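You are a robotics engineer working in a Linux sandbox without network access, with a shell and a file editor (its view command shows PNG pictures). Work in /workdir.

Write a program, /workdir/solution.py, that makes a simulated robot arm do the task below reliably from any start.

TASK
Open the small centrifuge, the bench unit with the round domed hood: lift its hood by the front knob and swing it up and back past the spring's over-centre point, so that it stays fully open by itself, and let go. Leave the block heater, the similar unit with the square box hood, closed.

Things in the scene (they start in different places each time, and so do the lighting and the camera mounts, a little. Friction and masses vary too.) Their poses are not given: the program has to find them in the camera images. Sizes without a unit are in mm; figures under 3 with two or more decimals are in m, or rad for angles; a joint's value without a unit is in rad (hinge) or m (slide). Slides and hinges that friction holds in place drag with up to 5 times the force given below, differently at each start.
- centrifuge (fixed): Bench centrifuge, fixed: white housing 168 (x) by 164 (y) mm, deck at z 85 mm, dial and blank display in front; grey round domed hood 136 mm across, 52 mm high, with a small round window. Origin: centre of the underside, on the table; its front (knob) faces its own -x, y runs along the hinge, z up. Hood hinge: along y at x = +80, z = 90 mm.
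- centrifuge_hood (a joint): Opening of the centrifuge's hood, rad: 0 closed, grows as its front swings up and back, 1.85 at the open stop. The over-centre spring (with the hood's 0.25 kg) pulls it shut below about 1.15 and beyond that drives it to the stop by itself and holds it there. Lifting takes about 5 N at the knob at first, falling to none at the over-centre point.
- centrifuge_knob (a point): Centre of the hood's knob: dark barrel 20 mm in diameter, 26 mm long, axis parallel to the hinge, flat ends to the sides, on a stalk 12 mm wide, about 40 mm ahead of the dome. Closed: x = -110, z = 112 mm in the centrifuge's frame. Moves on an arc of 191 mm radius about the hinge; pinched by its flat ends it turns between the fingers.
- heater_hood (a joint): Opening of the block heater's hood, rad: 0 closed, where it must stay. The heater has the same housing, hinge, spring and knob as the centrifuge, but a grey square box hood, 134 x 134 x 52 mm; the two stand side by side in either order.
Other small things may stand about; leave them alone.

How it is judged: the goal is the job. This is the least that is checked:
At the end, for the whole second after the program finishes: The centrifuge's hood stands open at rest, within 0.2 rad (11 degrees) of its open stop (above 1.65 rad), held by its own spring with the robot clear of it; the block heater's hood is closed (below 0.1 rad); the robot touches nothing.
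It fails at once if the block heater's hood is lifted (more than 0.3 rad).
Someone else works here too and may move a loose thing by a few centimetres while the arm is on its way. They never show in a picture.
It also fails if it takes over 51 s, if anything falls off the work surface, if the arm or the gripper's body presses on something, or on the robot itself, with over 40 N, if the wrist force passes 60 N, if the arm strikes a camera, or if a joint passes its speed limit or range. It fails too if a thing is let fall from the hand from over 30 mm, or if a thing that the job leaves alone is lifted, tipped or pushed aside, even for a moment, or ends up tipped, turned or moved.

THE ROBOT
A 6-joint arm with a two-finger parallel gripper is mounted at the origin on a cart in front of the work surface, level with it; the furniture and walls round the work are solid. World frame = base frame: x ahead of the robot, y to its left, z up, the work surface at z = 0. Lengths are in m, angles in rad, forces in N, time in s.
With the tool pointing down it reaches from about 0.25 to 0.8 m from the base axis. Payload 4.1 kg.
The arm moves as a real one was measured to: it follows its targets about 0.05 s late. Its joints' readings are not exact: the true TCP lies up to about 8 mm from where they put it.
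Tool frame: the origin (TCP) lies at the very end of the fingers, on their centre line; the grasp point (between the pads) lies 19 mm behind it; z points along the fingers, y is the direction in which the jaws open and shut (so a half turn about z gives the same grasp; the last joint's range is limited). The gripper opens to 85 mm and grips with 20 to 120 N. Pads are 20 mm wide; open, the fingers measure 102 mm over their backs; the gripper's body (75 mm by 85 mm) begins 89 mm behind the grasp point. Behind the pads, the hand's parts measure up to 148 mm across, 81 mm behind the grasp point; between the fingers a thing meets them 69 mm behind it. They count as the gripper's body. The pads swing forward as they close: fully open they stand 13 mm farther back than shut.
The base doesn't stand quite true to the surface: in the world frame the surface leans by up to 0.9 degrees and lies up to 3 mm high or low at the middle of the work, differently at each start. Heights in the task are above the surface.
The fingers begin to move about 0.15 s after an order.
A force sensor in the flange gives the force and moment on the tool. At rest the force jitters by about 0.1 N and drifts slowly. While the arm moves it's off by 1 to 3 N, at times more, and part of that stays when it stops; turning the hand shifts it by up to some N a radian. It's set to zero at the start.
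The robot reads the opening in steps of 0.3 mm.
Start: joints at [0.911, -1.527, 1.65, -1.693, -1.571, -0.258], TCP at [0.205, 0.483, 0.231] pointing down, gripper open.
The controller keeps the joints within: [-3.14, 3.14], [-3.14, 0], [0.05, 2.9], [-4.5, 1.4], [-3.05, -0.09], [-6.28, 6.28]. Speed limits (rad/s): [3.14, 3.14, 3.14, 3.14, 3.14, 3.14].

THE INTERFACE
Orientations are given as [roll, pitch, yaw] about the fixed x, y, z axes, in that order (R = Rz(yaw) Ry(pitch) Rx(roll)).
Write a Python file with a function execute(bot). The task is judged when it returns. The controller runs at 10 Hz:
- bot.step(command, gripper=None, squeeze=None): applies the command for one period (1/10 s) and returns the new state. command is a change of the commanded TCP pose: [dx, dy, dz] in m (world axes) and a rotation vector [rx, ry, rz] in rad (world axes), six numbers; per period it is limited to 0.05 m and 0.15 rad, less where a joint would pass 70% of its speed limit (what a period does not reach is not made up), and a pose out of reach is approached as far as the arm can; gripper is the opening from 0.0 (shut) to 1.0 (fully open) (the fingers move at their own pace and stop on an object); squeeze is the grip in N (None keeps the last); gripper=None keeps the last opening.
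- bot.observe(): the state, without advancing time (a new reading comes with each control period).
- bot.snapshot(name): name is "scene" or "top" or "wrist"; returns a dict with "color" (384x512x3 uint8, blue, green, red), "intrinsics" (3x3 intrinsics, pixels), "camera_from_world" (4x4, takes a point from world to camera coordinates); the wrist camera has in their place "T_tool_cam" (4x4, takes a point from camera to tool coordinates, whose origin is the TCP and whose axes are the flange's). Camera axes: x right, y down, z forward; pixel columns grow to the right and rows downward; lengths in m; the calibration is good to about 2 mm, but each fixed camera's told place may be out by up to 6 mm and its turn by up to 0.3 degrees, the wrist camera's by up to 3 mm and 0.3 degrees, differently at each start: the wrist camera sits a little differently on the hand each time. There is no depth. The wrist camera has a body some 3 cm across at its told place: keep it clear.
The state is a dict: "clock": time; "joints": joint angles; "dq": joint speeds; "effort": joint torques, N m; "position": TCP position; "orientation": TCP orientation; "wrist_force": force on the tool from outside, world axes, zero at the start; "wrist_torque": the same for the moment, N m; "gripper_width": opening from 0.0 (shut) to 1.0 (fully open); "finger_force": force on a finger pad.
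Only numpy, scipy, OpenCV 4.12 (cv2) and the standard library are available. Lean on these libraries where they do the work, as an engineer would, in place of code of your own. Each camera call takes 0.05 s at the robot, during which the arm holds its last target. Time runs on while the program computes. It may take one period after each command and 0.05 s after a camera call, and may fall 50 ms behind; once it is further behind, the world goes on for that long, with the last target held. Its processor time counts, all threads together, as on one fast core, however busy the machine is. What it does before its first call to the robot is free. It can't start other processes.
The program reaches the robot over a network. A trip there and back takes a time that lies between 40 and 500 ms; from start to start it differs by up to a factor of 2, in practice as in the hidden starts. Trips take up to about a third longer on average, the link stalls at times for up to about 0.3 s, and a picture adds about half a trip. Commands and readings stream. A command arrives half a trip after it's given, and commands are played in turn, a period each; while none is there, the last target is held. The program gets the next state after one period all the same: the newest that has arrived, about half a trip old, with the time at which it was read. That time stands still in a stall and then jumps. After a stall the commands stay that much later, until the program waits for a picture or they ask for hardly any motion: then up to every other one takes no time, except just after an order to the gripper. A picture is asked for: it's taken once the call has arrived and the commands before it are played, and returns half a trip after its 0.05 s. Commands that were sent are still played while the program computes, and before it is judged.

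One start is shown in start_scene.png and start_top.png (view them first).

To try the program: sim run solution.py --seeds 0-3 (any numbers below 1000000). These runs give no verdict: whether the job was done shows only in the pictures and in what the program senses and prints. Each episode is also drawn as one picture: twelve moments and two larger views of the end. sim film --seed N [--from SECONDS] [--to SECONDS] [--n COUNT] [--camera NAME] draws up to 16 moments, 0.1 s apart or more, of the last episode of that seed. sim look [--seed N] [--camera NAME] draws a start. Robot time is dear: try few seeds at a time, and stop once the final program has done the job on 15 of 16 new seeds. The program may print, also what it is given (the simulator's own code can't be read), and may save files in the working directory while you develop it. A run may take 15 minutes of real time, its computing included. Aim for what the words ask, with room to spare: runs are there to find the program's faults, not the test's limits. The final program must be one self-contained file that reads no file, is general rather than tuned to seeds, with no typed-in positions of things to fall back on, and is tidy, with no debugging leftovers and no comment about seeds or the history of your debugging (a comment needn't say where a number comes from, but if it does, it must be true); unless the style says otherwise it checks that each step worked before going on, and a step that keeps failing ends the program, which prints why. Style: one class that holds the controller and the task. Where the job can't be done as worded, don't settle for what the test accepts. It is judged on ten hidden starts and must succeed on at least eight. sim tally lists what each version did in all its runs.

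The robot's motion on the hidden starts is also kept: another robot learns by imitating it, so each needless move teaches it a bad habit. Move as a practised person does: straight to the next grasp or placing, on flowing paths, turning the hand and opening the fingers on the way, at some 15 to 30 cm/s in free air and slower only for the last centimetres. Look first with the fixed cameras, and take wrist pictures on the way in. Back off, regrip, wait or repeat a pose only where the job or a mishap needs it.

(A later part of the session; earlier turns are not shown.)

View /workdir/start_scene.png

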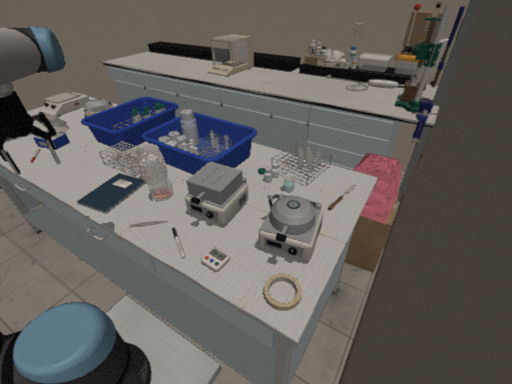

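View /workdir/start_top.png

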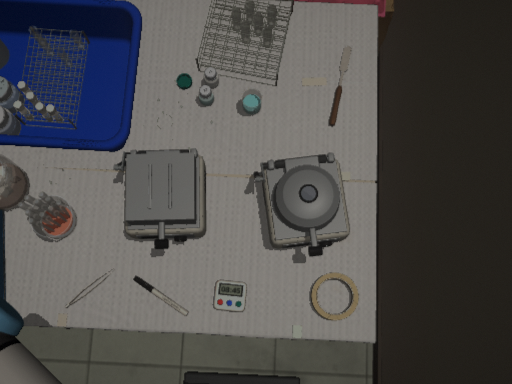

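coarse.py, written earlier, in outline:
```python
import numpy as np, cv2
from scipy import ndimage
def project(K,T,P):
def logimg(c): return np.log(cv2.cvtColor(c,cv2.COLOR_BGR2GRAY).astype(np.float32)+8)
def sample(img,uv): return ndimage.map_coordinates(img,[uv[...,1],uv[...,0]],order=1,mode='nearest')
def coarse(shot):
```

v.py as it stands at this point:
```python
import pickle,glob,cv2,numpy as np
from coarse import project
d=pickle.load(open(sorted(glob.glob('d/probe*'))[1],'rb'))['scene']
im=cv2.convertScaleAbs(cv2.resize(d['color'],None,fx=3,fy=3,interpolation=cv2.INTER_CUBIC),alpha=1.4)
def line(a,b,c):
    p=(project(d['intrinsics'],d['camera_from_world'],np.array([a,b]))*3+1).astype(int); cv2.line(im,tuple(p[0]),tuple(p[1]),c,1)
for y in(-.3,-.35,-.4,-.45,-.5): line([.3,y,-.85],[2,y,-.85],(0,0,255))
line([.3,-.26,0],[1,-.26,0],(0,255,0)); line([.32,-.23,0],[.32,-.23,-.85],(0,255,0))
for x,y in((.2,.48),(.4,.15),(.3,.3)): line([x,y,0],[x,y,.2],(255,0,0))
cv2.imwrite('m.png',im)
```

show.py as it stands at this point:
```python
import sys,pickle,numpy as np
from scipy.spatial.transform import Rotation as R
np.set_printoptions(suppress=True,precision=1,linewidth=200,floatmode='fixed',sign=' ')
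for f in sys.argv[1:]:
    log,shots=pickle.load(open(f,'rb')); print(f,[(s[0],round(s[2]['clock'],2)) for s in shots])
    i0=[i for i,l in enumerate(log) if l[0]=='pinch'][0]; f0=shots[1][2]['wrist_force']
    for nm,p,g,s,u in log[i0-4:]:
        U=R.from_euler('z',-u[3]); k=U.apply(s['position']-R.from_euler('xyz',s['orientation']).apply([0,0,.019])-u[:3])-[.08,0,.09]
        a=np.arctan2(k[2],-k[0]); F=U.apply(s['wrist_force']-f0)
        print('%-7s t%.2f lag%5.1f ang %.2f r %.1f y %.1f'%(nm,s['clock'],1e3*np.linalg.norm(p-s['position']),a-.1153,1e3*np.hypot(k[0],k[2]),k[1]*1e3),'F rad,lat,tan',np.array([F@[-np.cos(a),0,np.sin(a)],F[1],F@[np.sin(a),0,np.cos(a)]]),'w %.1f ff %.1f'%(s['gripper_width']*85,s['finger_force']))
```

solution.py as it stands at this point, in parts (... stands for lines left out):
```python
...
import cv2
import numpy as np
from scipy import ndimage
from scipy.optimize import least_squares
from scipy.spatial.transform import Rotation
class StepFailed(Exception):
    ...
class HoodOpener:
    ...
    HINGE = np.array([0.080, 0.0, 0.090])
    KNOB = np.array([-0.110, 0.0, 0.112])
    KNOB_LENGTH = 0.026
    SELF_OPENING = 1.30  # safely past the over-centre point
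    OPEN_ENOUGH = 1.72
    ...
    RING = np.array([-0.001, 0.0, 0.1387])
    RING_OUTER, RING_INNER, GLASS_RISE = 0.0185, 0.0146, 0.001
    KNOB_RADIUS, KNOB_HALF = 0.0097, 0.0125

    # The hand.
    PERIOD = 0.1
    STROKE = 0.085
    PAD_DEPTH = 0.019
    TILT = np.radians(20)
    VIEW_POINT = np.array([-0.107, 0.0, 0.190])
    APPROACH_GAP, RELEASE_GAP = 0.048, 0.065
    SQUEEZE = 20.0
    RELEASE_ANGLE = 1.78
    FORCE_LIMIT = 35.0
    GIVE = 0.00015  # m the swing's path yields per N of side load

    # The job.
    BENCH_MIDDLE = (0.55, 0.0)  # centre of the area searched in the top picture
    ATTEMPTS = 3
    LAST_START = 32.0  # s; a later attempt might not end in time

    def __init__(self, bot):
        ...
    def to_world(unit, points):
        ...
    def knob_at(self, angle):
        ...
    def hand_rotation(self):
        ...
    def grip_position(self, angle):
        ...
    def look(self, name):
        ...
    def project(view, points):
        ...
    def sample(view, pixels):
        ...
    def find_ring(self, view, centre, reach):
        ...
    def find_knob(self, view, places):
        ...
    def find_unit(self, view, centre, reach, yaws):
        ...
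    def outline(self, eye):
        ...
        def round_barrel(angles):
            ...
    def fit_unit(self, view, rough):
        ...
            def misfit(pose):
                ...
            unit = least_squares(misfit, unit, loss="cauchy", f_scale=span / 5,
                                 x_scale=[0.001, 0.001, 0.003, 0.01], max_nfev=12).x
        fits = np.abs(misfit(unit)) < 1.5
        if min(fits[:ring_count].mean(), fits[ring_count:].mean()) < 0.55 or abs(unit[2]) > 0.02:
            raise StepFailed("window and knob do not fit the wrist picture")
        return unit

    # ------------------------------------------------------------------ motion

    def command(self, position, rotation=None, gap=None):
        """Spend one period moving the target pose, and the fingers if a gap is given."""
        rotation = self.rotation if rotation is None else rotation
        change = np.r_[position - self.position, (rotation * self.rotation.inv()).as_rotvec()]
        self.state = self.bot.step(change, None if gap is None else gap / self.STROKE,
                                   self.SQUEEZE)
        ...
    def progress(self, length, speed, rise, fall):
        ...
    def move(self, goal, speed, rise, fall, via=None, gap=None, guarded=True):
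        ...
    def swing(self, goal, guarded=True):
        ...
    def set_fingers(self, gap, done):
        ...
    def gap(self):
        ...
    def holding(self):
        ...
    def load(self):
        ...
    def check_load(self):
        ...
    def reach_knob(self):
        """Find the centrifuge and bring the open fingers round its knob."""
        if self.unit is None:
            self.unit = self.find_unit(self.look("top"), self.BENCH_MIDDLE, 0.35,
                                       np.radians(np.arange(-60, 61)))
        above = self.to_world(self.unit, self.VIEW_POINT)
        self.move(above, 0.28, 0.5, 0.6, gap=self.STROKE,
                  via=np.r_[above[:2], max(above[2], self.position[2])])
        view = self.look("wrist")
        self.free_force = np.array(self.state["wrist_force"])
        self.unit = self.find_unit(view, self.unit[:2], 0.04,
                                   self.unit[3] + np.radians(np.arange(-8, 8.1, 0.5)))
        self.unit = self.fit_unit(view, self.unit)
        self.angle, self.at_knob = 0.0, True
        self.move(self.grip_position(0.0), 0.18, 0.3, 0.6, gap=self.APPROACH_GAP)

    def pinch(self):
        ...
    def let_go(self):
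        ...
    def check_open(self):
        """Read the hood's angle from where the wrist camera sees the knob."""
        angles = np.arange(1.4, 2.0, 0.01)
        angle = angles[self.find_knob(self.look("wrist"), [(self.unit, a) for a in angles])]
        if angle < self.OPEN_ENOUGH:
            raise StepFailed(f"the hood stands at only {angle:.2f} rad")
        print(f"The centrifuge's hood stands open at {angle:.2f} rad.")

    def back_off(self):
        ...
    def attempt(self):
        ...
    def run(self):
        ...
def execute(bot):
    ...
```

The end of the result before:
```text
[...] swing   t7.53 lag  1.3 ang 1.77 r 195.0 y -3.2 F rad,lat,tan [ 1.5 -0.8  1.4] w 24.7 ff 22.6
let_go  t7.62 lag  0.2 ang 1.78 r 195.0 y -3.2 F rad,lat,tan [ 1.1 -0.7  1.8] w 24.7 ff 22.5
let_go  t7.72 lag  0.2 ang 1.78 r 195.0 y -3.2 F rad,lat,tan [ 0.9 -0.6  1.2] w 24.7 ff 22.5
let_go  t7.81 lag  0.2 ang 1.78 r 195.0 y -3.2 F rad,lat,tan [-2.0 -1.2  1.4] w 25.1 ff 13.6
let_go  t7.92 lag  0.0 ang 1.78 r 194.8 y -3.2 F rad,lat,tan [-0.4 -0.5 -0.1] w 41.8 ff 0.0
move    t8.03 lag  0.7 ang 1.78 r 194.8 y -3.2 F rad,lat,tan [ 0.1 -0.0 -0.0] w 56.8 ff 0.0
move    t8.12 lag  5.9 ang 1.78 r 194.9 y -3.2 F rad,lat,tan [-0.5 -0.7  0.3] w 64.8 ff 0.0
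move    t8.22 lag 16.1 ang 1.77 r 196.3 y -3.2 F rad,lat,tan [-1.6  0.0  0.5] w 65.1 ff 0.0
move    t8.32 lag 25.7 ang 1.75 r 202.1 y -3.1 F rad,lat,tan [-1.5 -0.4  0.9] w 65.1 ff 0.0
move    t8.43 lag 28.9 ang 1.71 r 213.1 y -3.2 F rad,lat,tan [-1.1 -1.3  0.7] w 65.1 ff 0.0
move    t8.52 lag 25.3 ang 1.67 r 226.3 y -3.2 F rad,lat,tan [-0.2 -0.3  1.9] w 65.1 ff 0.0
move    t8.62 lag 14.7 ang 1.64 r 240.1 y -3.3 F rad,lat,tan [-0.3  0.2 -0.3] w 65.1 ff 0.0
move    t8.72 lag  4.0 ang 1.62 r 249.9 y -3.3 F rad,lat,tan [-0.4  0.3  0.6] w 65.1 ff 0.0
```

```bash
cd /workdir; cat > v.py <<'E'
import pickle,glob,cv2,numpy as np
from coarse import *
tiles=[]
for f in sorted(glob.glob('d/run_*')):
    log,shots=pickle.load(open(f,'rb')); w=shots[1][1]; T=np.linalg.inv(w['T_tool_cam']); K=w['intrinsics']
    g=cv2.cvtColor(w['color'],6).astype(np.float32); im=cv2.convertScaleAbs(cv2.resize(w['color'],None,fx=3,fy=3,interpolation=0),alpha=1.6)
    o=np.arange(-.008,.008,.0001); res=[]
    for sd in(-1,1):
        P=np.array([[[x,sd*(.0425-d),-.013] for d in o] for x in np.linspace(-.006,.006,13)])
        pr=np.log(sample(g,project(K,T,P))+8); s=ndimage.gaussian_filter1d(pr,4,axis=1,order=1,mode='nearest')
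        pr2=sample(g,project(K,T,P)); s2=ndimage.gaussian_filter1d(pr2,4,axis=1,order=1,mode='nearest')
        res.append([sd*(.0425-o[s.mean(0).argmax()]),sd*(.0425-o[s2.mean(0).argmax()])])
        for p in project(K,T,P[:,80]): cv2.circle(im,tuple((p*3+1).astype(int)),1,(0,0,255),-1)
    print(f,np.array(res).T*1000,np.mean(res,0)*1000,log[-1][4]); tiles.append(im[:1000,450:1350])
cv2.imwrite('m.png',cv2.resize(np.hstack(tiles),None,fx=.7,fy=.7))
E
python3 v.py
```

View /workdir/m.png

```text
d/run_1799213353420.pkl [[-43.2  43.4]
 [-43.1  43.2]] [0.1  0.05] [ 0.5579432  -0.14820316  0.00188161  0.02764805]
d/run_1799213353500.pkl [[-45.3  41.3]
 [-45.   41. ]] [-2. -2.] [ 0.53806494  0.12652081 -0.00060277 -0.07878581]
d/run_1799213353897.pkl [[-43.4  43.6]
 [-43.1  43.4]] [0.1  0.15] [ 0.53238376 -0.13199342 -0.00396527  0.06532407]
```

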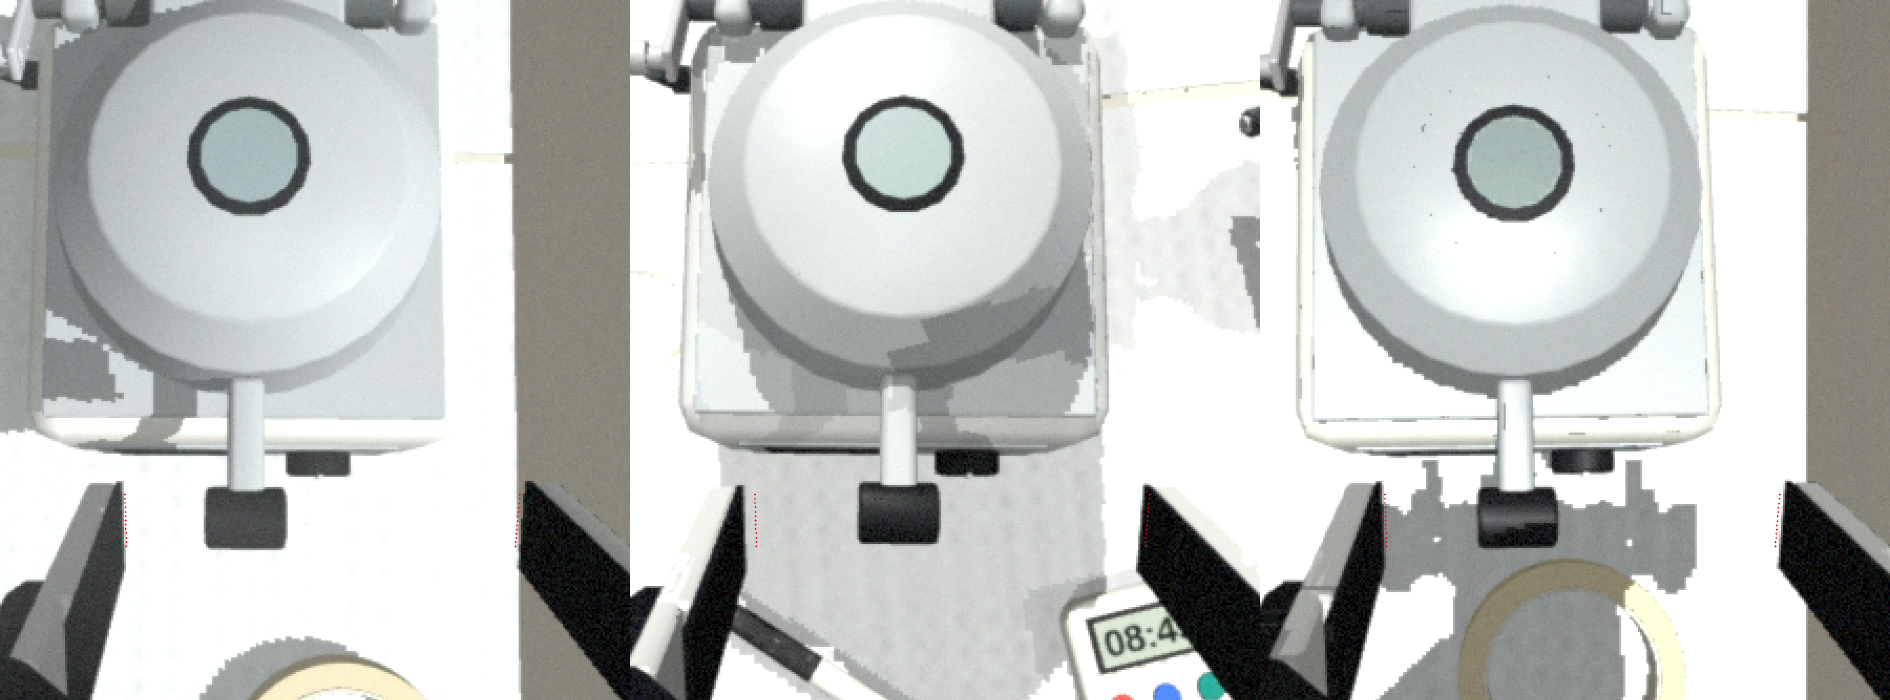

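```bash
cd /workdir; python3 - <<'E'
s=open('solution.py').read()
s=s.replace("GIVE = 0.00015 ","GIVE = 0.00002 ").replace("FORCE_LIMIT = 35.0","FORCE_LIMIT = 40.0")
s=s.replace('''    PAD_DEPTH = 0.019
''','''    PAD_DEPTH = 0.019
    OPEN_SETBACK = 0.013
''')
s=s.replace('''    # ------------------------------------------------------------------ motion
''','''    def camera_error(self, view):
        """How far to the side the wrist camera misplaces things, told by the open fingertips."""
        spreads = np.arange(0.051, 0.035, -0.0001)
        found = []
        for side in (-1, 1):
            tips = np.array([(x, side * y, -self.OPEN_SETBACK)
                             for x in np.linspace(-0.006, 0.006, 7) for y in spreads])
            pixels = self.project(view, self.position + self.rotation.apply(tips))
            tone = np.log(self.sample(view, pixels) + 8).reshape(-1, len(spreads)).mean(0)
            slope = ndimage.gaussian_filter1d(tone, 4, order=1, mode="nearest")
            found.append(side * spreads[slope.argmax()])
        if abs(found[1] - found[0] - self.STROKE) > 0.004:
            return np.zeros(3)  # not the pads' edges: trust the calibration
        return self.rotation.apply([0, np.mean(found), 0])

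    # ------------------------------------------------------------------ motion
''')
s=s.replace('''        self.unit = self.fit_unit(view, self.unit)
''','''        self.unit = self.fit_unit(view, self.unit) - np.r_[self.camera_error(view), 0]
''')
s=s.replace('''        angles = np.arange(1.4, 2.0, 0.01)
        angle = angles[self.find_knob(self.look("wrist"), [(self.unit, a) for a in angles])]
''','''        places = [(self.unit + np.r_[self.rotation.apply([0, aside, 0]), 0], angle)
                  for aside in (-0.008, -0.004, 0, 0.004, 0.008)
                  for angle in np.arange(1.5, 2.0, 0.01)]
        _, angle = places[self.find_knob(self.look("wrist"), places)]
''')
open('solution.py','w').write(s)
E
cat > kin.py <<'E'
import numpy as np
from scipy.optimize import least_squares
from scipy.spatial.transform import Rotation as R
from solution import HoodOpener as H
d=[.1625,0,0,.1333,.0997,.0996];a=[0,-.425,-.3922,0,0,0];al=[np.pi/2,0,0,np.pi/2,-np.pi/2,0]
def fk(q):
    T=np.diag([-1.,-1,1,1]);o=[]
    for i in range(6):
        c,s,ca,sa=np.cos(q[i]),np.sin(q[i]),np.cos(al[i]),np.sin(al[i])
        T=T@np.array([[c,-s*ca,s*sa,a[i]*c],[s,c*ca,-c*sa,a[i]*s],[0,sa,ca,d[i]],[0,0,0,1]]);o.append(T)
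    return o
q0=np.array([0.910896,-1.527096,1.649604,-1.6932,-1.5708,-0.258108]);T0=np.eye(4);T0[:3,:3]=R.from_euler('xyz',[np.pi,0,1.169]).as_matrix();T0[:3,3]=[.2053,.4832,.2312]
F=np.linalg.inv(fk(q0)[5])@T0;print(F.round(3))
class B:
    def observe(s): return dict(position=T0[:3,3],orientation=[np.pi,0,1.169])
for x in(.51,.65):
 for y in(-.17,.2):
  for yaw in(-.42,.42):
    h=H(B());h.unit=np.array([x,y,0,yaw]);P=[]
    def cmd(p,r=None,gap=None): h.position=p;h.rotation=r if r is not None else h.rotation;P.append((p,h.rotation));h.state=dict(position=p)
    h.command=cmd;h.load=lambda:np.zeros(3);v=h.to_world(h.unit,h.VIEW_POINT)
    h.move(v,.28,.5,.6,via=np.r_[v[:2],.231]);h.move(h.grip_position(0),.18,.3,.6);h.swing(1.78,False);h.move(h.position+h.rotation.apply([0,0,-.07]),.18,.4,.4)
    q=q0;Q=[q];ymin=0;e=0;cam=9
    for p,r in P:
        def f(q): T=fk(q)[5]@F; return np.r_[T[:3,3]-p,(R.from_matrix(T[:3,:3])*r.inv()).as_rotvec()]
        s=least_squares(f,q);q=s.x;Q.append(q);e=max(e,s.cost);o=fk(q);z=o[0][:3,2]
        pts=[t[:3,3] for t in o]+[o[1][:3,3]+.138*z,o[1][:3,3]-.138*z,o[2][:3,3]]
        ymin=min(ymin,min(p[1] for p in pts)-.07);cam=min(cam,min(np.linalg.norm(p-[0,-.35,.62]) for p in pts)-.07)
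    Q=np.array(Q);print(x,y,yaw,'err%.0e ymin %.2f cam %.2f speed %.2f'%(e,ymin,cam,abs(np.diff(Q,axis=0)).max()*10/3.14),Q.min(0).round(1),Q.max(0).round(1))
E
python3 kin.py; mv d/run_* d/old; cat solution.py hook.py > dev.py; sim run dev.py --seeds 25,23,8; python3 show.py d/run_* | grep -v move
```

```text
[[ 0.     1.     0.    -0.001]
 [-1.     0.    -0.    -0.   ]
 [-0.    -0.     1.     0.208]
 [ 0.     0.     0.     1.   ]]
0.51 -0.17 -0.42 err8e-16 ymin -0.32 cam 0.11 speed 0.29 [-0.7 -2.2  1.5 -2.5 -1.6 -0.3] [ 0.9 -1.4  2.4 -1.7 -1.5 -0.1]
0.51 -0.17 0.42 err2e-16 ymin -0.33 cam 0.11 speed 0.35 [-1.  -2.2  1.5 -2.2 -1.6 -1.4] [ 0.9 -1.4  2.2 -1.7 -1.2 -0.3]
0.51 0.2 -0.42 err3e-16 ymin -0.23 cam 0.13 speed 0.19 [ 0.1 -1.8  1.4 -2.4 -1.8 -0.3] [ 0.9 -1.4  2.2 -1.7 -1.6  0.8]
0.51 0.2 0.42 err1e-16 ymin -0.25 cam 0.11 speed 0.25 [-0.1 -2.   1.4 -2.5 -1.6 -0.5] [ 0.9 -1.3  2.4 -1.7 -1.4 -0.3]
0.65 -0.17 -0.42 err1e-16 ymin -0.34 cam 0.12 speed 0.22 [-0.5 -1.9  1.  -2.6 -1.6 -0.3] [ 0.9 -1.   2.1 -1.7 -1.5 -0. ]
0.65 -0.17 0.42 err8e-17 ymin -0.35 cam 0.11 speed 0.26 [-0.8 -2.   1.  -2.3 -1.6 -1.2] [ 0.9 -1.1  2.1 -1.7 -1.2 -0.3]
0.65 0.2 -0.42 err8e-17 ymin -0.20 cam 0.16 speed 0.19 [ 0.1 -1.6  1.  -2.4 -1.8 -0.3] [ 0.9 -1.   1.9 -1.7 -1.6  0.7]
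0.65 0.2 0.42 err2e-16 ymin -0.22 cam 0.13 speed 0.20 [-0.  -1.7  1.  -2.5 -1.6 -0.5] [ 0.9 -1.   2.1 -1.7 -1.4 -0.3]
seed 25: ran (9.15 s)
  peaks (forces smoothed over 0.04 s; joint_speed as a share of its limit): {'wrist_N': 14.67, 'joint_speed': 0.21}
  printed:
    The centrifuge's hood stands open at 1.85 rad.
    d/run_1799213440498.pkl [ 0.53792543  0.12452568 -0.00060277 -0.07878581]
seed 23: ran (9.44 s)
  peaks (forces smoothed over 0.04 s; joint_speed as a share of its limit): {'wrist_N': 10.61, 'joint_speed': 0.16}
  printed:
    The centrifuge's hood stands open at 1.83 rad.
    d/run_1799213440299.pkl [ 0.57784478  0.15658001  0.00237762 -0.26010942]
seed 8: ran (10.15 s)
  peaks (forces smoothed over 0.04 s; joint_speed as a share of its limit): {'wrist_N': 45.26, 'joint_speed': 0.26}
  printed:
    Attempt 1 failed: the hand met 48 N.
    Attempt 2 failed: the knob is not in sight (contrast 0.49).
    Attempt 3 failed: the centrifuge's window is not in sight (match 0.36).
    Giving up: the hood is not known to be open.
    d/run_1799213443893.pkl [ 0.54977646  0.17243701 -0.00100123  0.20960141]
seed 8 drawn, picture: /workdir/pics/film_13_8.png
seed 23 drawn, picture: /workdir/pics/film_13_23.png
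seed 25 drawn, picture: /workdir/pics/film_13_25.png
3 run
d/run_1799213440299.pkl [('top', 0.12), ('wrist', 2.49), ('wrist', 8.11)]
pinch   t3.59 lag  0.1 ang -0.00 r 191.3 y -0.0 F rad,lat,tan [ 0.9 -0.1  0.9] w 48.1 ff 0.0
pinch   t3.69 lag  0.0 ang -0.00 r 191.3 y -0.0 F rad,lat,tan [ 1.2 -0.2  0.5] w 48.1 ff 0.0
pinch   t3.79 lag  0.0 ang -0.00 r 191.3 y -0.0 F rad,lat,tan [ 1.1 -0.1  0.4] w 39.7 ff 0.0
pinch   t3.89 lag  0.1 ang -0.00 r 191.3 y -0.1 F rad,lat,tan [14.0 -6.1 12.4] w 24.7 ff 17.3
swing   t3.99 lag  0.2 ang 0.00 r 191.3 y -0.2 F rad,lat,tan [ 5.9 -2.9  5.2] w 24.7 ff 21.1
swing   t4.08 lag  2.5 ang 0.00 r 191.3 y -0.2 F rad,lat,tan [ 1.4 -1.3  1.4] w 24.7 ff 20.5
swing   t4.19 lag  7.2 ang 0.01 r 191.4 y -0.3 F rad,lat,tan [-6.0  1.4 -5.2] w 24.7 ff 20.0
swing   t4.28 lag 13.2 ang 0.03 r 191.4 y -0.3 F rad,lat,tan [-6.7  2.0 -6.5] w 24.7 ff 20.1
swing   t4.39 lag 17.8 ang 0.08 r 191.4 y -0.2 F rad,lat,tan [-6.6  2.5 -7.5] w 24.7 ff 20.2
swing   t4.49 lag 21.1 ang 0.15 r 191.4 y -0.2 F rad,lat,tan [-5.8  4.1 -6.3] w 24.7 ff 20.2
swing   t4.58 lag 23.5 ang 0.22 r 191.3 y -0.1 F rad,lat,tan [-3.8  4.6 -6.5] w 24.7 ff 20.2
swing   t4.68 lag 23.6 ang 0.31 r 191.3 y 0.1 F rad,lat,tan [-3.2  4.3 -6.4] w 24.7 ff 20.3
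swing   t4.79 lag 22.3 ang 0.40 r 191.3 y 0.2 F rad,lat,tan [-2.3  5.7 -5.9] w 24.7 ff 20.4
swing   t4.89 lag 22.3 ang 0.49 r 191.3 y 0.3 F rad,lat,tan [ 1.8  3.6 -6.2] w 24.7 ff 20.5
swing   t4.98 lag 23.6 ang 0.57 r 191.2 y 0.5 F rad,lat,tan [ 3.2  4.9 -4.5] w 24.7 ff 20.7
swing   t5.08 lag 24.9 ang 0.65 r 191.3 y 0.6 F rad,lat,tan [ 6.3  2.9 -5.3] w 24.7 ff 20.9
swing   t5.18 lag 23.3 ang 0.75 r 191.3 y 0.7 F rad,lat,tan [ 4.3  2.6 -5.3] w 24.7 ff 21.0
swing   t5.28 lag 23.1 ang 0.83 r 191.4 y 0.8 F rad,lat,tan [ 6.0  2.2 -4.3] w 24.7 ff 21.1
swing   t5.39 lag 21.5 ang 0.93 r 191.5 y 0.9 F rad,lat,tan [ 4.6  1.2 -4.5] w 24.7 ff 21.2
swing   t5.48 lag 22.8 ang 1.01 r 191.6 y 0.9 F rad,lat,tan [ 5.5  0.5 -4.4] w 24.7 ff 21.3
swing   t5.59 lag 21.3 ang 1.10 r 191.8 y 1.0 F rad,lat,tan [ 5.4  0.8 -3.6] w 24.7 ff 21.4
swing   t5.68 lag 22.6 ang 1.18 r 192.0 y 1.0 F rad,lat,tan [ 6.5  1.5 -4.0] w 24.7 ff 21.5
swing   t5.79 lag 21.1 ang 1.28 r 192.3 y 1.1 F rad,lat,tan [ 5.9  0.3 -3.2] w 24.7 ff 21.5
swing   t5.89 lag 21.1 ang 1.37 r 192.5 y 1.1 F rad,lat,tan [ 6.7 -0.7 -2.6] w 24.7 ff 21.5
swing   t5.99 lag 20.9 ang 1.45 r 192.8 y 1.1 F rad,lat,tan [ 7.2 -0.3 -1.5] w 24.7 ff 21.6
swing   t6.09 lag 19.3 ang 1.54 r 193.1 y 1.0 F rad,lat,tan [ 7.1 -0.3 -1.5] w 24.7 ff 21.6
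swing   t6.19 lag 15.9 ang 1.62 r 193.4 y 1.0 F rad,lat,tan [ 6.8 -0.5 -0.3] w 24.7 ff 21.6
swing   t6.28 lag 12.5 ang 1.68 r 193.6 y 1.0 F rad,lat,tan [ 6.7  0.4 -1.5] w 24.7 ff 21.7
swing   t6.39 lag  6.9 ang 1.73 r 193.9 y 0.9 F rad,lat,tan [ 6.5 -0.3  1.2] w 24.7 ff 21.7
swing   t6.48 lag  3.4 ang 1.76 r 194.1 y 0.9 F rad,lat,tan [ 4.9  0.4  0.3] w 24.7 ff 21.6
swing   t6.58 lag  0.9 ang 1.78 r 194.2 y 0.9 F rad,lat,tan [ 4.7 -0.0  0.6] w 24.7 ff 21.6
let_go  t6.69 lag  0.5 ang 1.78 r 194.3 y 0.9 F rad,lat,tan [ 3.1 -0.6  0.7] w 24.7 ff 21.5
let_go  t6.78 lag  0.5 ang 1.78 r 194.3 y 0.9 F rad,lat,tan [ 2.9 -0.8  0.8] w 24.7 ff 21.4
let_go  t6.88 lag  0.1 ang 1.78 r 193.9 y 0.9 F rad,lat,tan [-0.4 -0.4 -0.9] w 31.7 ff 0.0
let_go  t6.99 lag  0.0 ang 1.78 r 193.8 y 0.9 F rad,lat,tan [-0.1 -0.3 -0.6] w 48.1 ff 0.0
d/run_1799213440498.pkl [('top', 0.11), ('wrist', 2.37), ('wrist', 7.82)]
pinch   t3.47 lag  0.1 ang -0.00 r 191.3 y -0.0 F rad,lat,tan [-0.1 -0.6  0.2] w 48.1 ff 0.0
pinch   t3.56 lag  0.0 ang -0.00 r 191.3 y 0.0 F rad,lat,tan [ 0.7 -0.2  0.4] w 48.1 ff 0.0
pinch   t3.67 lag  0.0 ang -0.00 r 191.3 y 0.0 F rad,lat,tan [-0.1 -0.2  0.0] w 37.3 ff 0.0
pinch   t3.77 lag  0.2 ang 0.00 r 191.3 y -0.2 F rad,lat,tan [11.3 -2.7  8.5] w 24.7 ff 22.0
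swing   t3.87 lag  0.2 ang 0.00 r 191.3 y -0.2 F rad,lat,tan [ 7.0 -2.0  5.4] w 24.7 ff 21.5
swing   t3.96 lag  2.5 ang 0.00 r 191.4 y -0.3 F rad,lat,tan [-2.2 -1.1 -2.3] w 24.7 ff 20.5
swing   t4.06 lag  6.8 ang 0.01 r 191.4 y -0.3 F rad,lat,tan [-9.0  0.7 -6.1] w 24.7 ff 20.1
swing   t4.17 lag 11.3 ang 0.04 r 191.3 y -0.3 F rad,lat,tan [-11.0   0.3  -5.7] w 24.7 ff 20.2
swing   t4.27 lag 15.5 ang 0.09 r 191.2 y -0.3 F rad,lat,tan [-11.4   2.2  -6.4] w 24.7 ff 20.3
swing   t4.37 lag 18.1 ang 0.17 r 191.0 y -0.2 F rad,lat,tan [-12.8   1.2  -5.9] w 24.7 ff 20.4
swing   t4.47 lag 18.7 ang 0.25 r 190.8 y -0.2 F rad,lat,tan [-14.1   2.7  -5.4] w 24.7 ff 20.4
swing   t4.57 lag 18.9 ang 0.34 r 190.7 y -0.1 F rad,lat,tan [-14.0   2.7  -5.1] w 24.7 ff 20.4
swing   t4.67 lag 19.1 ang 0.42 r 190.6 y -0.1 F rad,lat,tan [-12.0   2.2  -4.7] w 24.7 ff 20.4
swing   t4.77 lag 19.2 ang 0.51 r 190.4 y -0.0 F rad,lat,tan [-9.3  1.9 -4.7] w 24.7 ff 20.5
swing   t4.87 lag 19.3 ang 0.59 r 190.3 y 0.0 F rad,lat,tan [-6.3  1.1 -4.2] w 24.7 ff 20.8
swing   t4.97 lag 19.2 ang 0.68 r 190.2 y 0.0 F rad,lat,tan [-3.0  2.2 -4.7] w 24.7 ff 21.0
swing   t5.07 lag 19.1 ang 0.77 r 190.1 y 0.0 F rad,lat,tan [-0.2  0.4 -4.0] w 24.7 ff 21.2
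swing   t5.17 lag 18.9 ang 0.86 r 190.0 y 0.0 F rad,lat,tan [ 1.0 -0.3 -4.0] w 24.7 ff 21.3
swing   t5.27 lag 18.8 ang 0.94 r 190.0 y 0.0 F rad,lat,tan [ 2.2  0.2 -3.0] w 24.7 ff 21.5
swing   t5.37 lag 18.6 ang 1.03 r 190.1 y 0.0 F rad,lat,tan [ 0.5 -0.8 -2.6] w 24.7 ff 21.6
swing   t5.47 lag 18.5 ang 1.12 r 190.2 y -0.0 F rad,lat,tan [ 1.0 -2.0 -1.5] w 24.7 ff 21.7
swing   t5.57 lag 18.3 ang 1.21 r 190.3 y -0.1 F rad,lat,tan [ 3.7 -2.0 -2.3] w 24.7 ff 21.9
swing   t5.67 lag 18.3 ang 1.29 r 190.4 y -0.2 F rad,lat,tan [ 4.3 -1.5 -1.0] w 24.7 ff 21.9
swing   t5.77 lag 18.2 ang 1.38 r 190.6 y -0.3 F rad,lat,tan [ 5.2 -2.0 -0.4] w 24.7 ff 22.0
swing   t5.87 lag 18.0 ang 1.47 r 190.9 y -0.3 F rad,lat,tan [ 5.3 -1.2 -1.8] w 24.7 ff 22.1
swing   t5.97 lag 16.4 ang 1.55 r 191.1 y -0.4 F rad,lat,tan [ 5.7 -1.3  0.5] w 24.7 ff 22.1
swing   t6.07 lag 13.4 ang 1.63 r 191.4 y -0.5 F rad,lat,tan [ 4.4 -0.7 -0.2] w 24.7 ff 22.2
swing   t6.17 lag  9.5 ang 1.70 r 191.6 y -0.6 F rad,lat,tan [ 6.5 -1.6  1.4] w 24.7 ff 22.3
swing   t6.27 lag  5.5 ang 1.74 r 191.8 y -0.7 F rad,lat,tan [ 5.9 -1.3  1.4] w 24.7 ff 22.2
swing   t6.36 lag  2.6 ang 1.77 r 192.0 y -0.8 F rad,lat,tan [ 4.9 -1.3  2.1] w 24.7 ff 22.2
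swing   t6.47 lag  0.5 ang 1.78 r 192.1 y -0.8 F rad,lat,tan [ 3.9 -0.8  0.7] w 24.7 ff 22.1
let_go  t6.56 lag  0.5 ang 1.78 r 192.1 y -0.8 F rad,lat,tan [ 2.6 -0.9  1.0] w 24.7 ff 22.0
let_go  t6.67 lag  0.5 ang 1.78 r 192.1 y -0.8 F rad,lat,tan [ 2.4 -1.1  1.3] w 24.7 ff 22.0
let_go  t6.77 lag  0.0 ang 1.78 r 191.7 y -0.7 F rad,lat,tan [-0.1 -0.7 -0.7] w 35.5 ff 0.0
d/run_1799213443893.pkl [('top', 0.12), ('wrist', 2.55), ('wrist', 7.18), ('wrist', 8.82)]
pinch   t3.65 lag  0.1 ang -0.00 r 191.3 y 0.0 F rad,lat,tan [ 0.2 -0.3  0.1] w 48.1 ff 0.0
pinch   t3.75 lag  0.0 ang -0.00 r 191.3 y 0.0 F rad,lat,tan [-0.2 -0.2 -0.0] w 48.1 ff 0.0
pinch   t3.85 lag  0.0 ang -0.00 r 191.3 y 0.0 F rad,lat,tan [ 0.1 -0.3 -0.1] w 35.9 ff 0.0
pinch   t3.95 lag  0.1 ang 0.00 r 191.3 y -0.0 F rad,lat,tan [ 7.0  0.0  5.7] w 24.7 ff 22.1
swing   t4.05 lag  0.2 ang 0.00 r 191.3 y -0.0 F rad,lat,tan [ 4.7 -0.3  3.8] w 24.7 ff 21.8
swing   t4.15 lag  2.5 ang 0.00 r 191.4 y -0.0 F rad,lat,tan [-4.5 -0.9 -5.3] w 24.7 ff 20.6
swing   t4.25 lag  6.6 ang 0.01 r 191.4 y -0.0 F rad,lat,tan [-9.7 -0.7 -7.2] w 24.7 ff 20.3
swing   t4.35 lag 11.4 ang 0.04 r 191.3 y -0.1 F rad,lat,tan [-9.8 -0.2 -7.7] w 24.7 ff 20.2
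swing   t4.45 lag 15.7 ang 0.09 r 191.2 y -0.1 F rad,lat,tan [-10.7  -1.5  -7.0] w 24.7 ff 20.2
swing   t4.54 lag 19.6 ang 0.16 r 191.1 y -0.1 F rad,lat,tan [-10.5  -0.1  -6.9] w 24.7 ff 20.2
swing   t4.65 lag 19.0 ang 0.25 r 191.0 y -0.1 F rad,lat,tan [-10.0  -0.9  -5.8] w 24.7 ff 20.3
swing   t4.75 lag 19.1 ang 0.33 r 190.9 y -0.1 F rad,lat,tan [-10.8  -0.7  -6.7] w 24.7 ff 20.3
swing   t4.85 lag 19.2 ang 0.42 r 190.8 y -0.2 F rad,lat,tan [-8.7 -1.0 -4.1] w 24.7 ff 20.3
swing   t4.95 lag 19.3 ang 0.51 r 190.7 y -0.2 F rad,lat,tan [-5.6 -0.1 -5.9] w 24.7 ff 20.5
swing   t5.05 lag 19.3 ang 0.59 r 190.6 y -0.2 F rad,lat,tan [-2.3 -1.2 -5.5] w 24.7 ff 20.7
swing   t5.15 lag 19.2 ang 0.68 r 190.5 y -0.3 F rad,lat,tan [-1.5 -2.6 -4.7] w 24.7 ff 20.9
swing   t5.25 lag 19.0 ang 0.77 r 190.4 y -0.3 F rad,lat,tan [-0.9 -0.6 -4.6] w 24.7 ff 21.0
swing   t5.35 lag 18.9 ang 0.86 r 190.4 y -0.4 F rad,lat,tan [ 1.5 -0.9 -5.5] w 24.7 ff 21.2
swing   t5.45 lag 18.7 ang 0.94 r 190.4 y -0.4 F rad,lat,tan [ 1.9 -0.9 -3.7] w 24.7 ff 21.3
swing   t5.54 lag 20.0 ang 1.02 r 190.5 y -0.4 F rad,lat,tan [ 1.7 -1.0 -4.6] w 24.7 ff 21.4
swing   t5.65 lag 18.5 ang 1.12 r 190.6 y -0.5 F rad,lat,tan [ 3.1 -1.3 -4.1] w 24.7 ff 21.6
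swing   t5.75 lag 18.4 ang 1.21 r 190.7 y -0.5 F rad,lat,tan [ 2.9 -1.1 -3.3] w 24.7 ff 21.7
swing   t5.85 lag 18.3 ang 1.29 r 190.8 y -0.5 F rad,lat,tan [ 6.3 -1.4 -3.8] w 24.7 ff 22.0
swing   t5.95 lag 19.7 ang 1.37 r 190.9 y -0.7 F rad,lat,tan [ 20.0  -2.4 -43.2] w 24.7 ff 24.6
let_go  t6.05 lag  5.2 ang 1.45 r 189.6 y -0.6 F rad,lat,tan [  6.2  -2.5 -41.4] w 24.7 ff 22.0
let_go  t6.15 lag  2.6 ang 1.47 r 189.2 y -0.5 F rad,lat,tan [  4.3  -1.7 -36.4] w 24.7 ff 18.5
let_go  t6.25 lag  0.1 ang 1.48 r 190.7 y -0.5 F rad,lat,tan [ 0.1 -0.4 -0.4] w 35.5 ff 0.0
```

View /workdir/pics/film_13_8.png

```bash
cd /workdir; sim film --seed 8 --from 5.5 --to 7 --n 12 --camera wrist; sim film --seed 8 --from 5.5 --to 7 --n 12 --camera scene; sim tally
```

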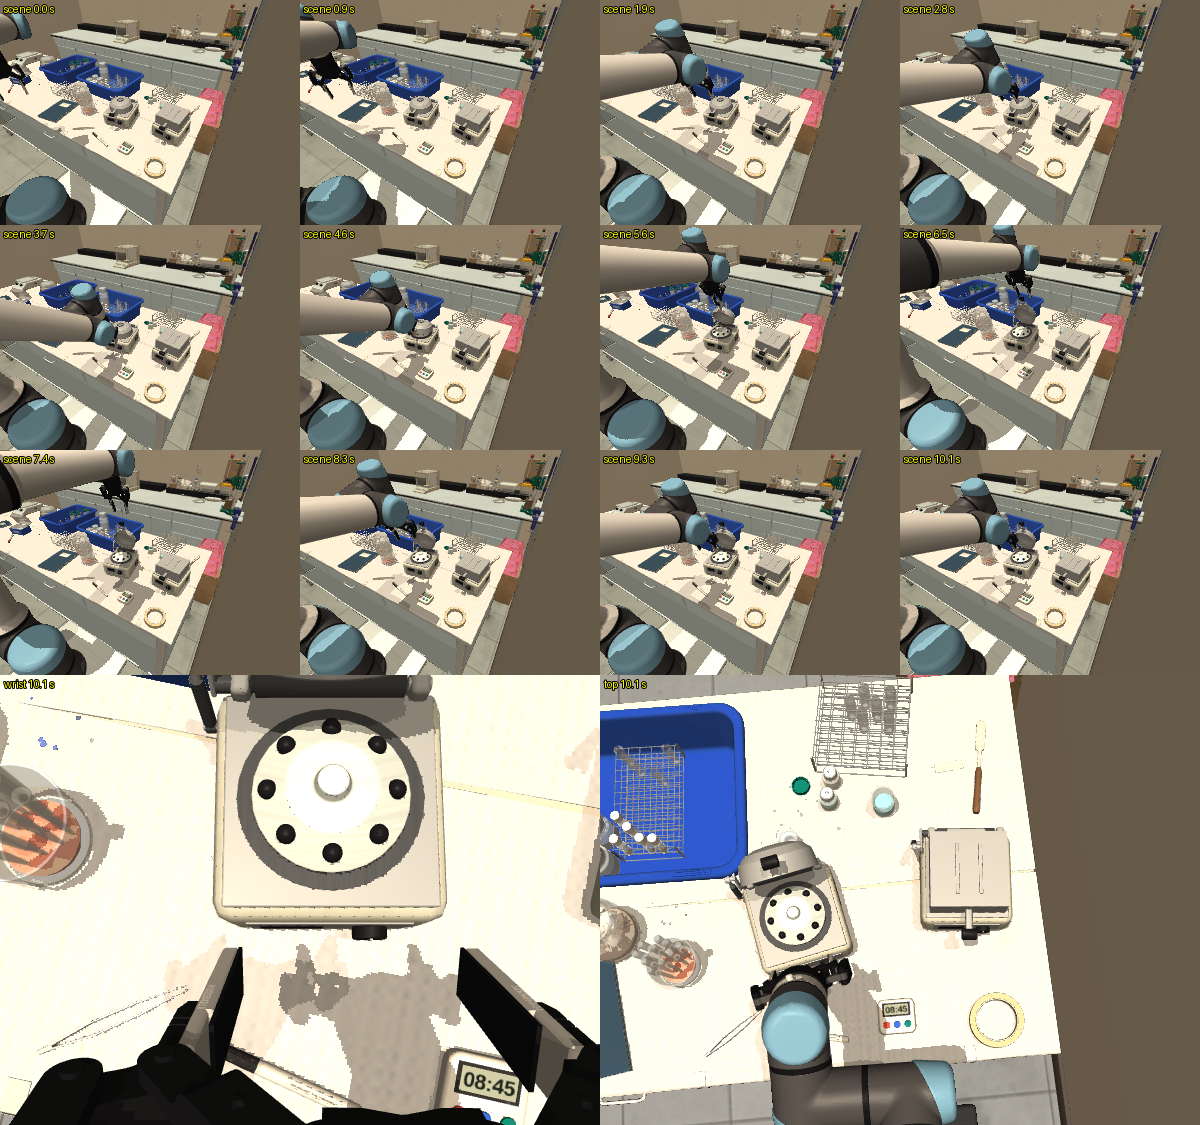

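```text
picture: /workdir/pics/part_0_8.png
picture: /workdir/pics/part_1_8.png
version 1, probe.py: 3 runs, on seeds 0-2; peak wrist force 0 N, highest fall 0 mm, largest shift of a thing to be left alone 1 mm
version 2, probe2.py: 2 runs, on seeds 2-3; peak wrist force 3 N, highest fall 0 mm, largest shift of a thing to be left alone 1 mm
version 3, dev.py: 2 runs, on seeds 2-3; peak wrist force 22 N, highest fall 0 mm, largest shift of a thing to be left alone 1 mm
version 4, dev.py: 3 runs, on seeds 3,20,25; peak wrist force 27 N, highest fall 0 mm, largest shift of a thing to be left alone 1 mm
version 5, dev.py: 3 runs, on seeds 8,23,25; peak wrist force 45 N, highest fall 0 mm, largest shift of a thing to be left alone 1 mm
The program as it stands hasn't run.
```

View /workdir/pics/part_0_8.png

```bash
cd /workdir; python3 -c "
import pickle,cv2,numpy as np
log,sh=pickle.load(open('d/run_1799213443893.pkl','rb'))
r=lambda im,f:cv2.resize(im,None,fx=f,fy=f,interpolation=cv2.INTER_CUBIC)
cv2.imwrite('m.png',np.vstack([np.hstack([r(sh[1][1]['color'],2),r(sh[2][1]['color'],2)]),np.hstack([r(sh[0][1]['color'][110:238,70:240],6)[:768,:1020],r(sh[3][1]['color'],2),np.zeros((768,4,3),np.uint8)])]))"
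```

View /workdir/m.png

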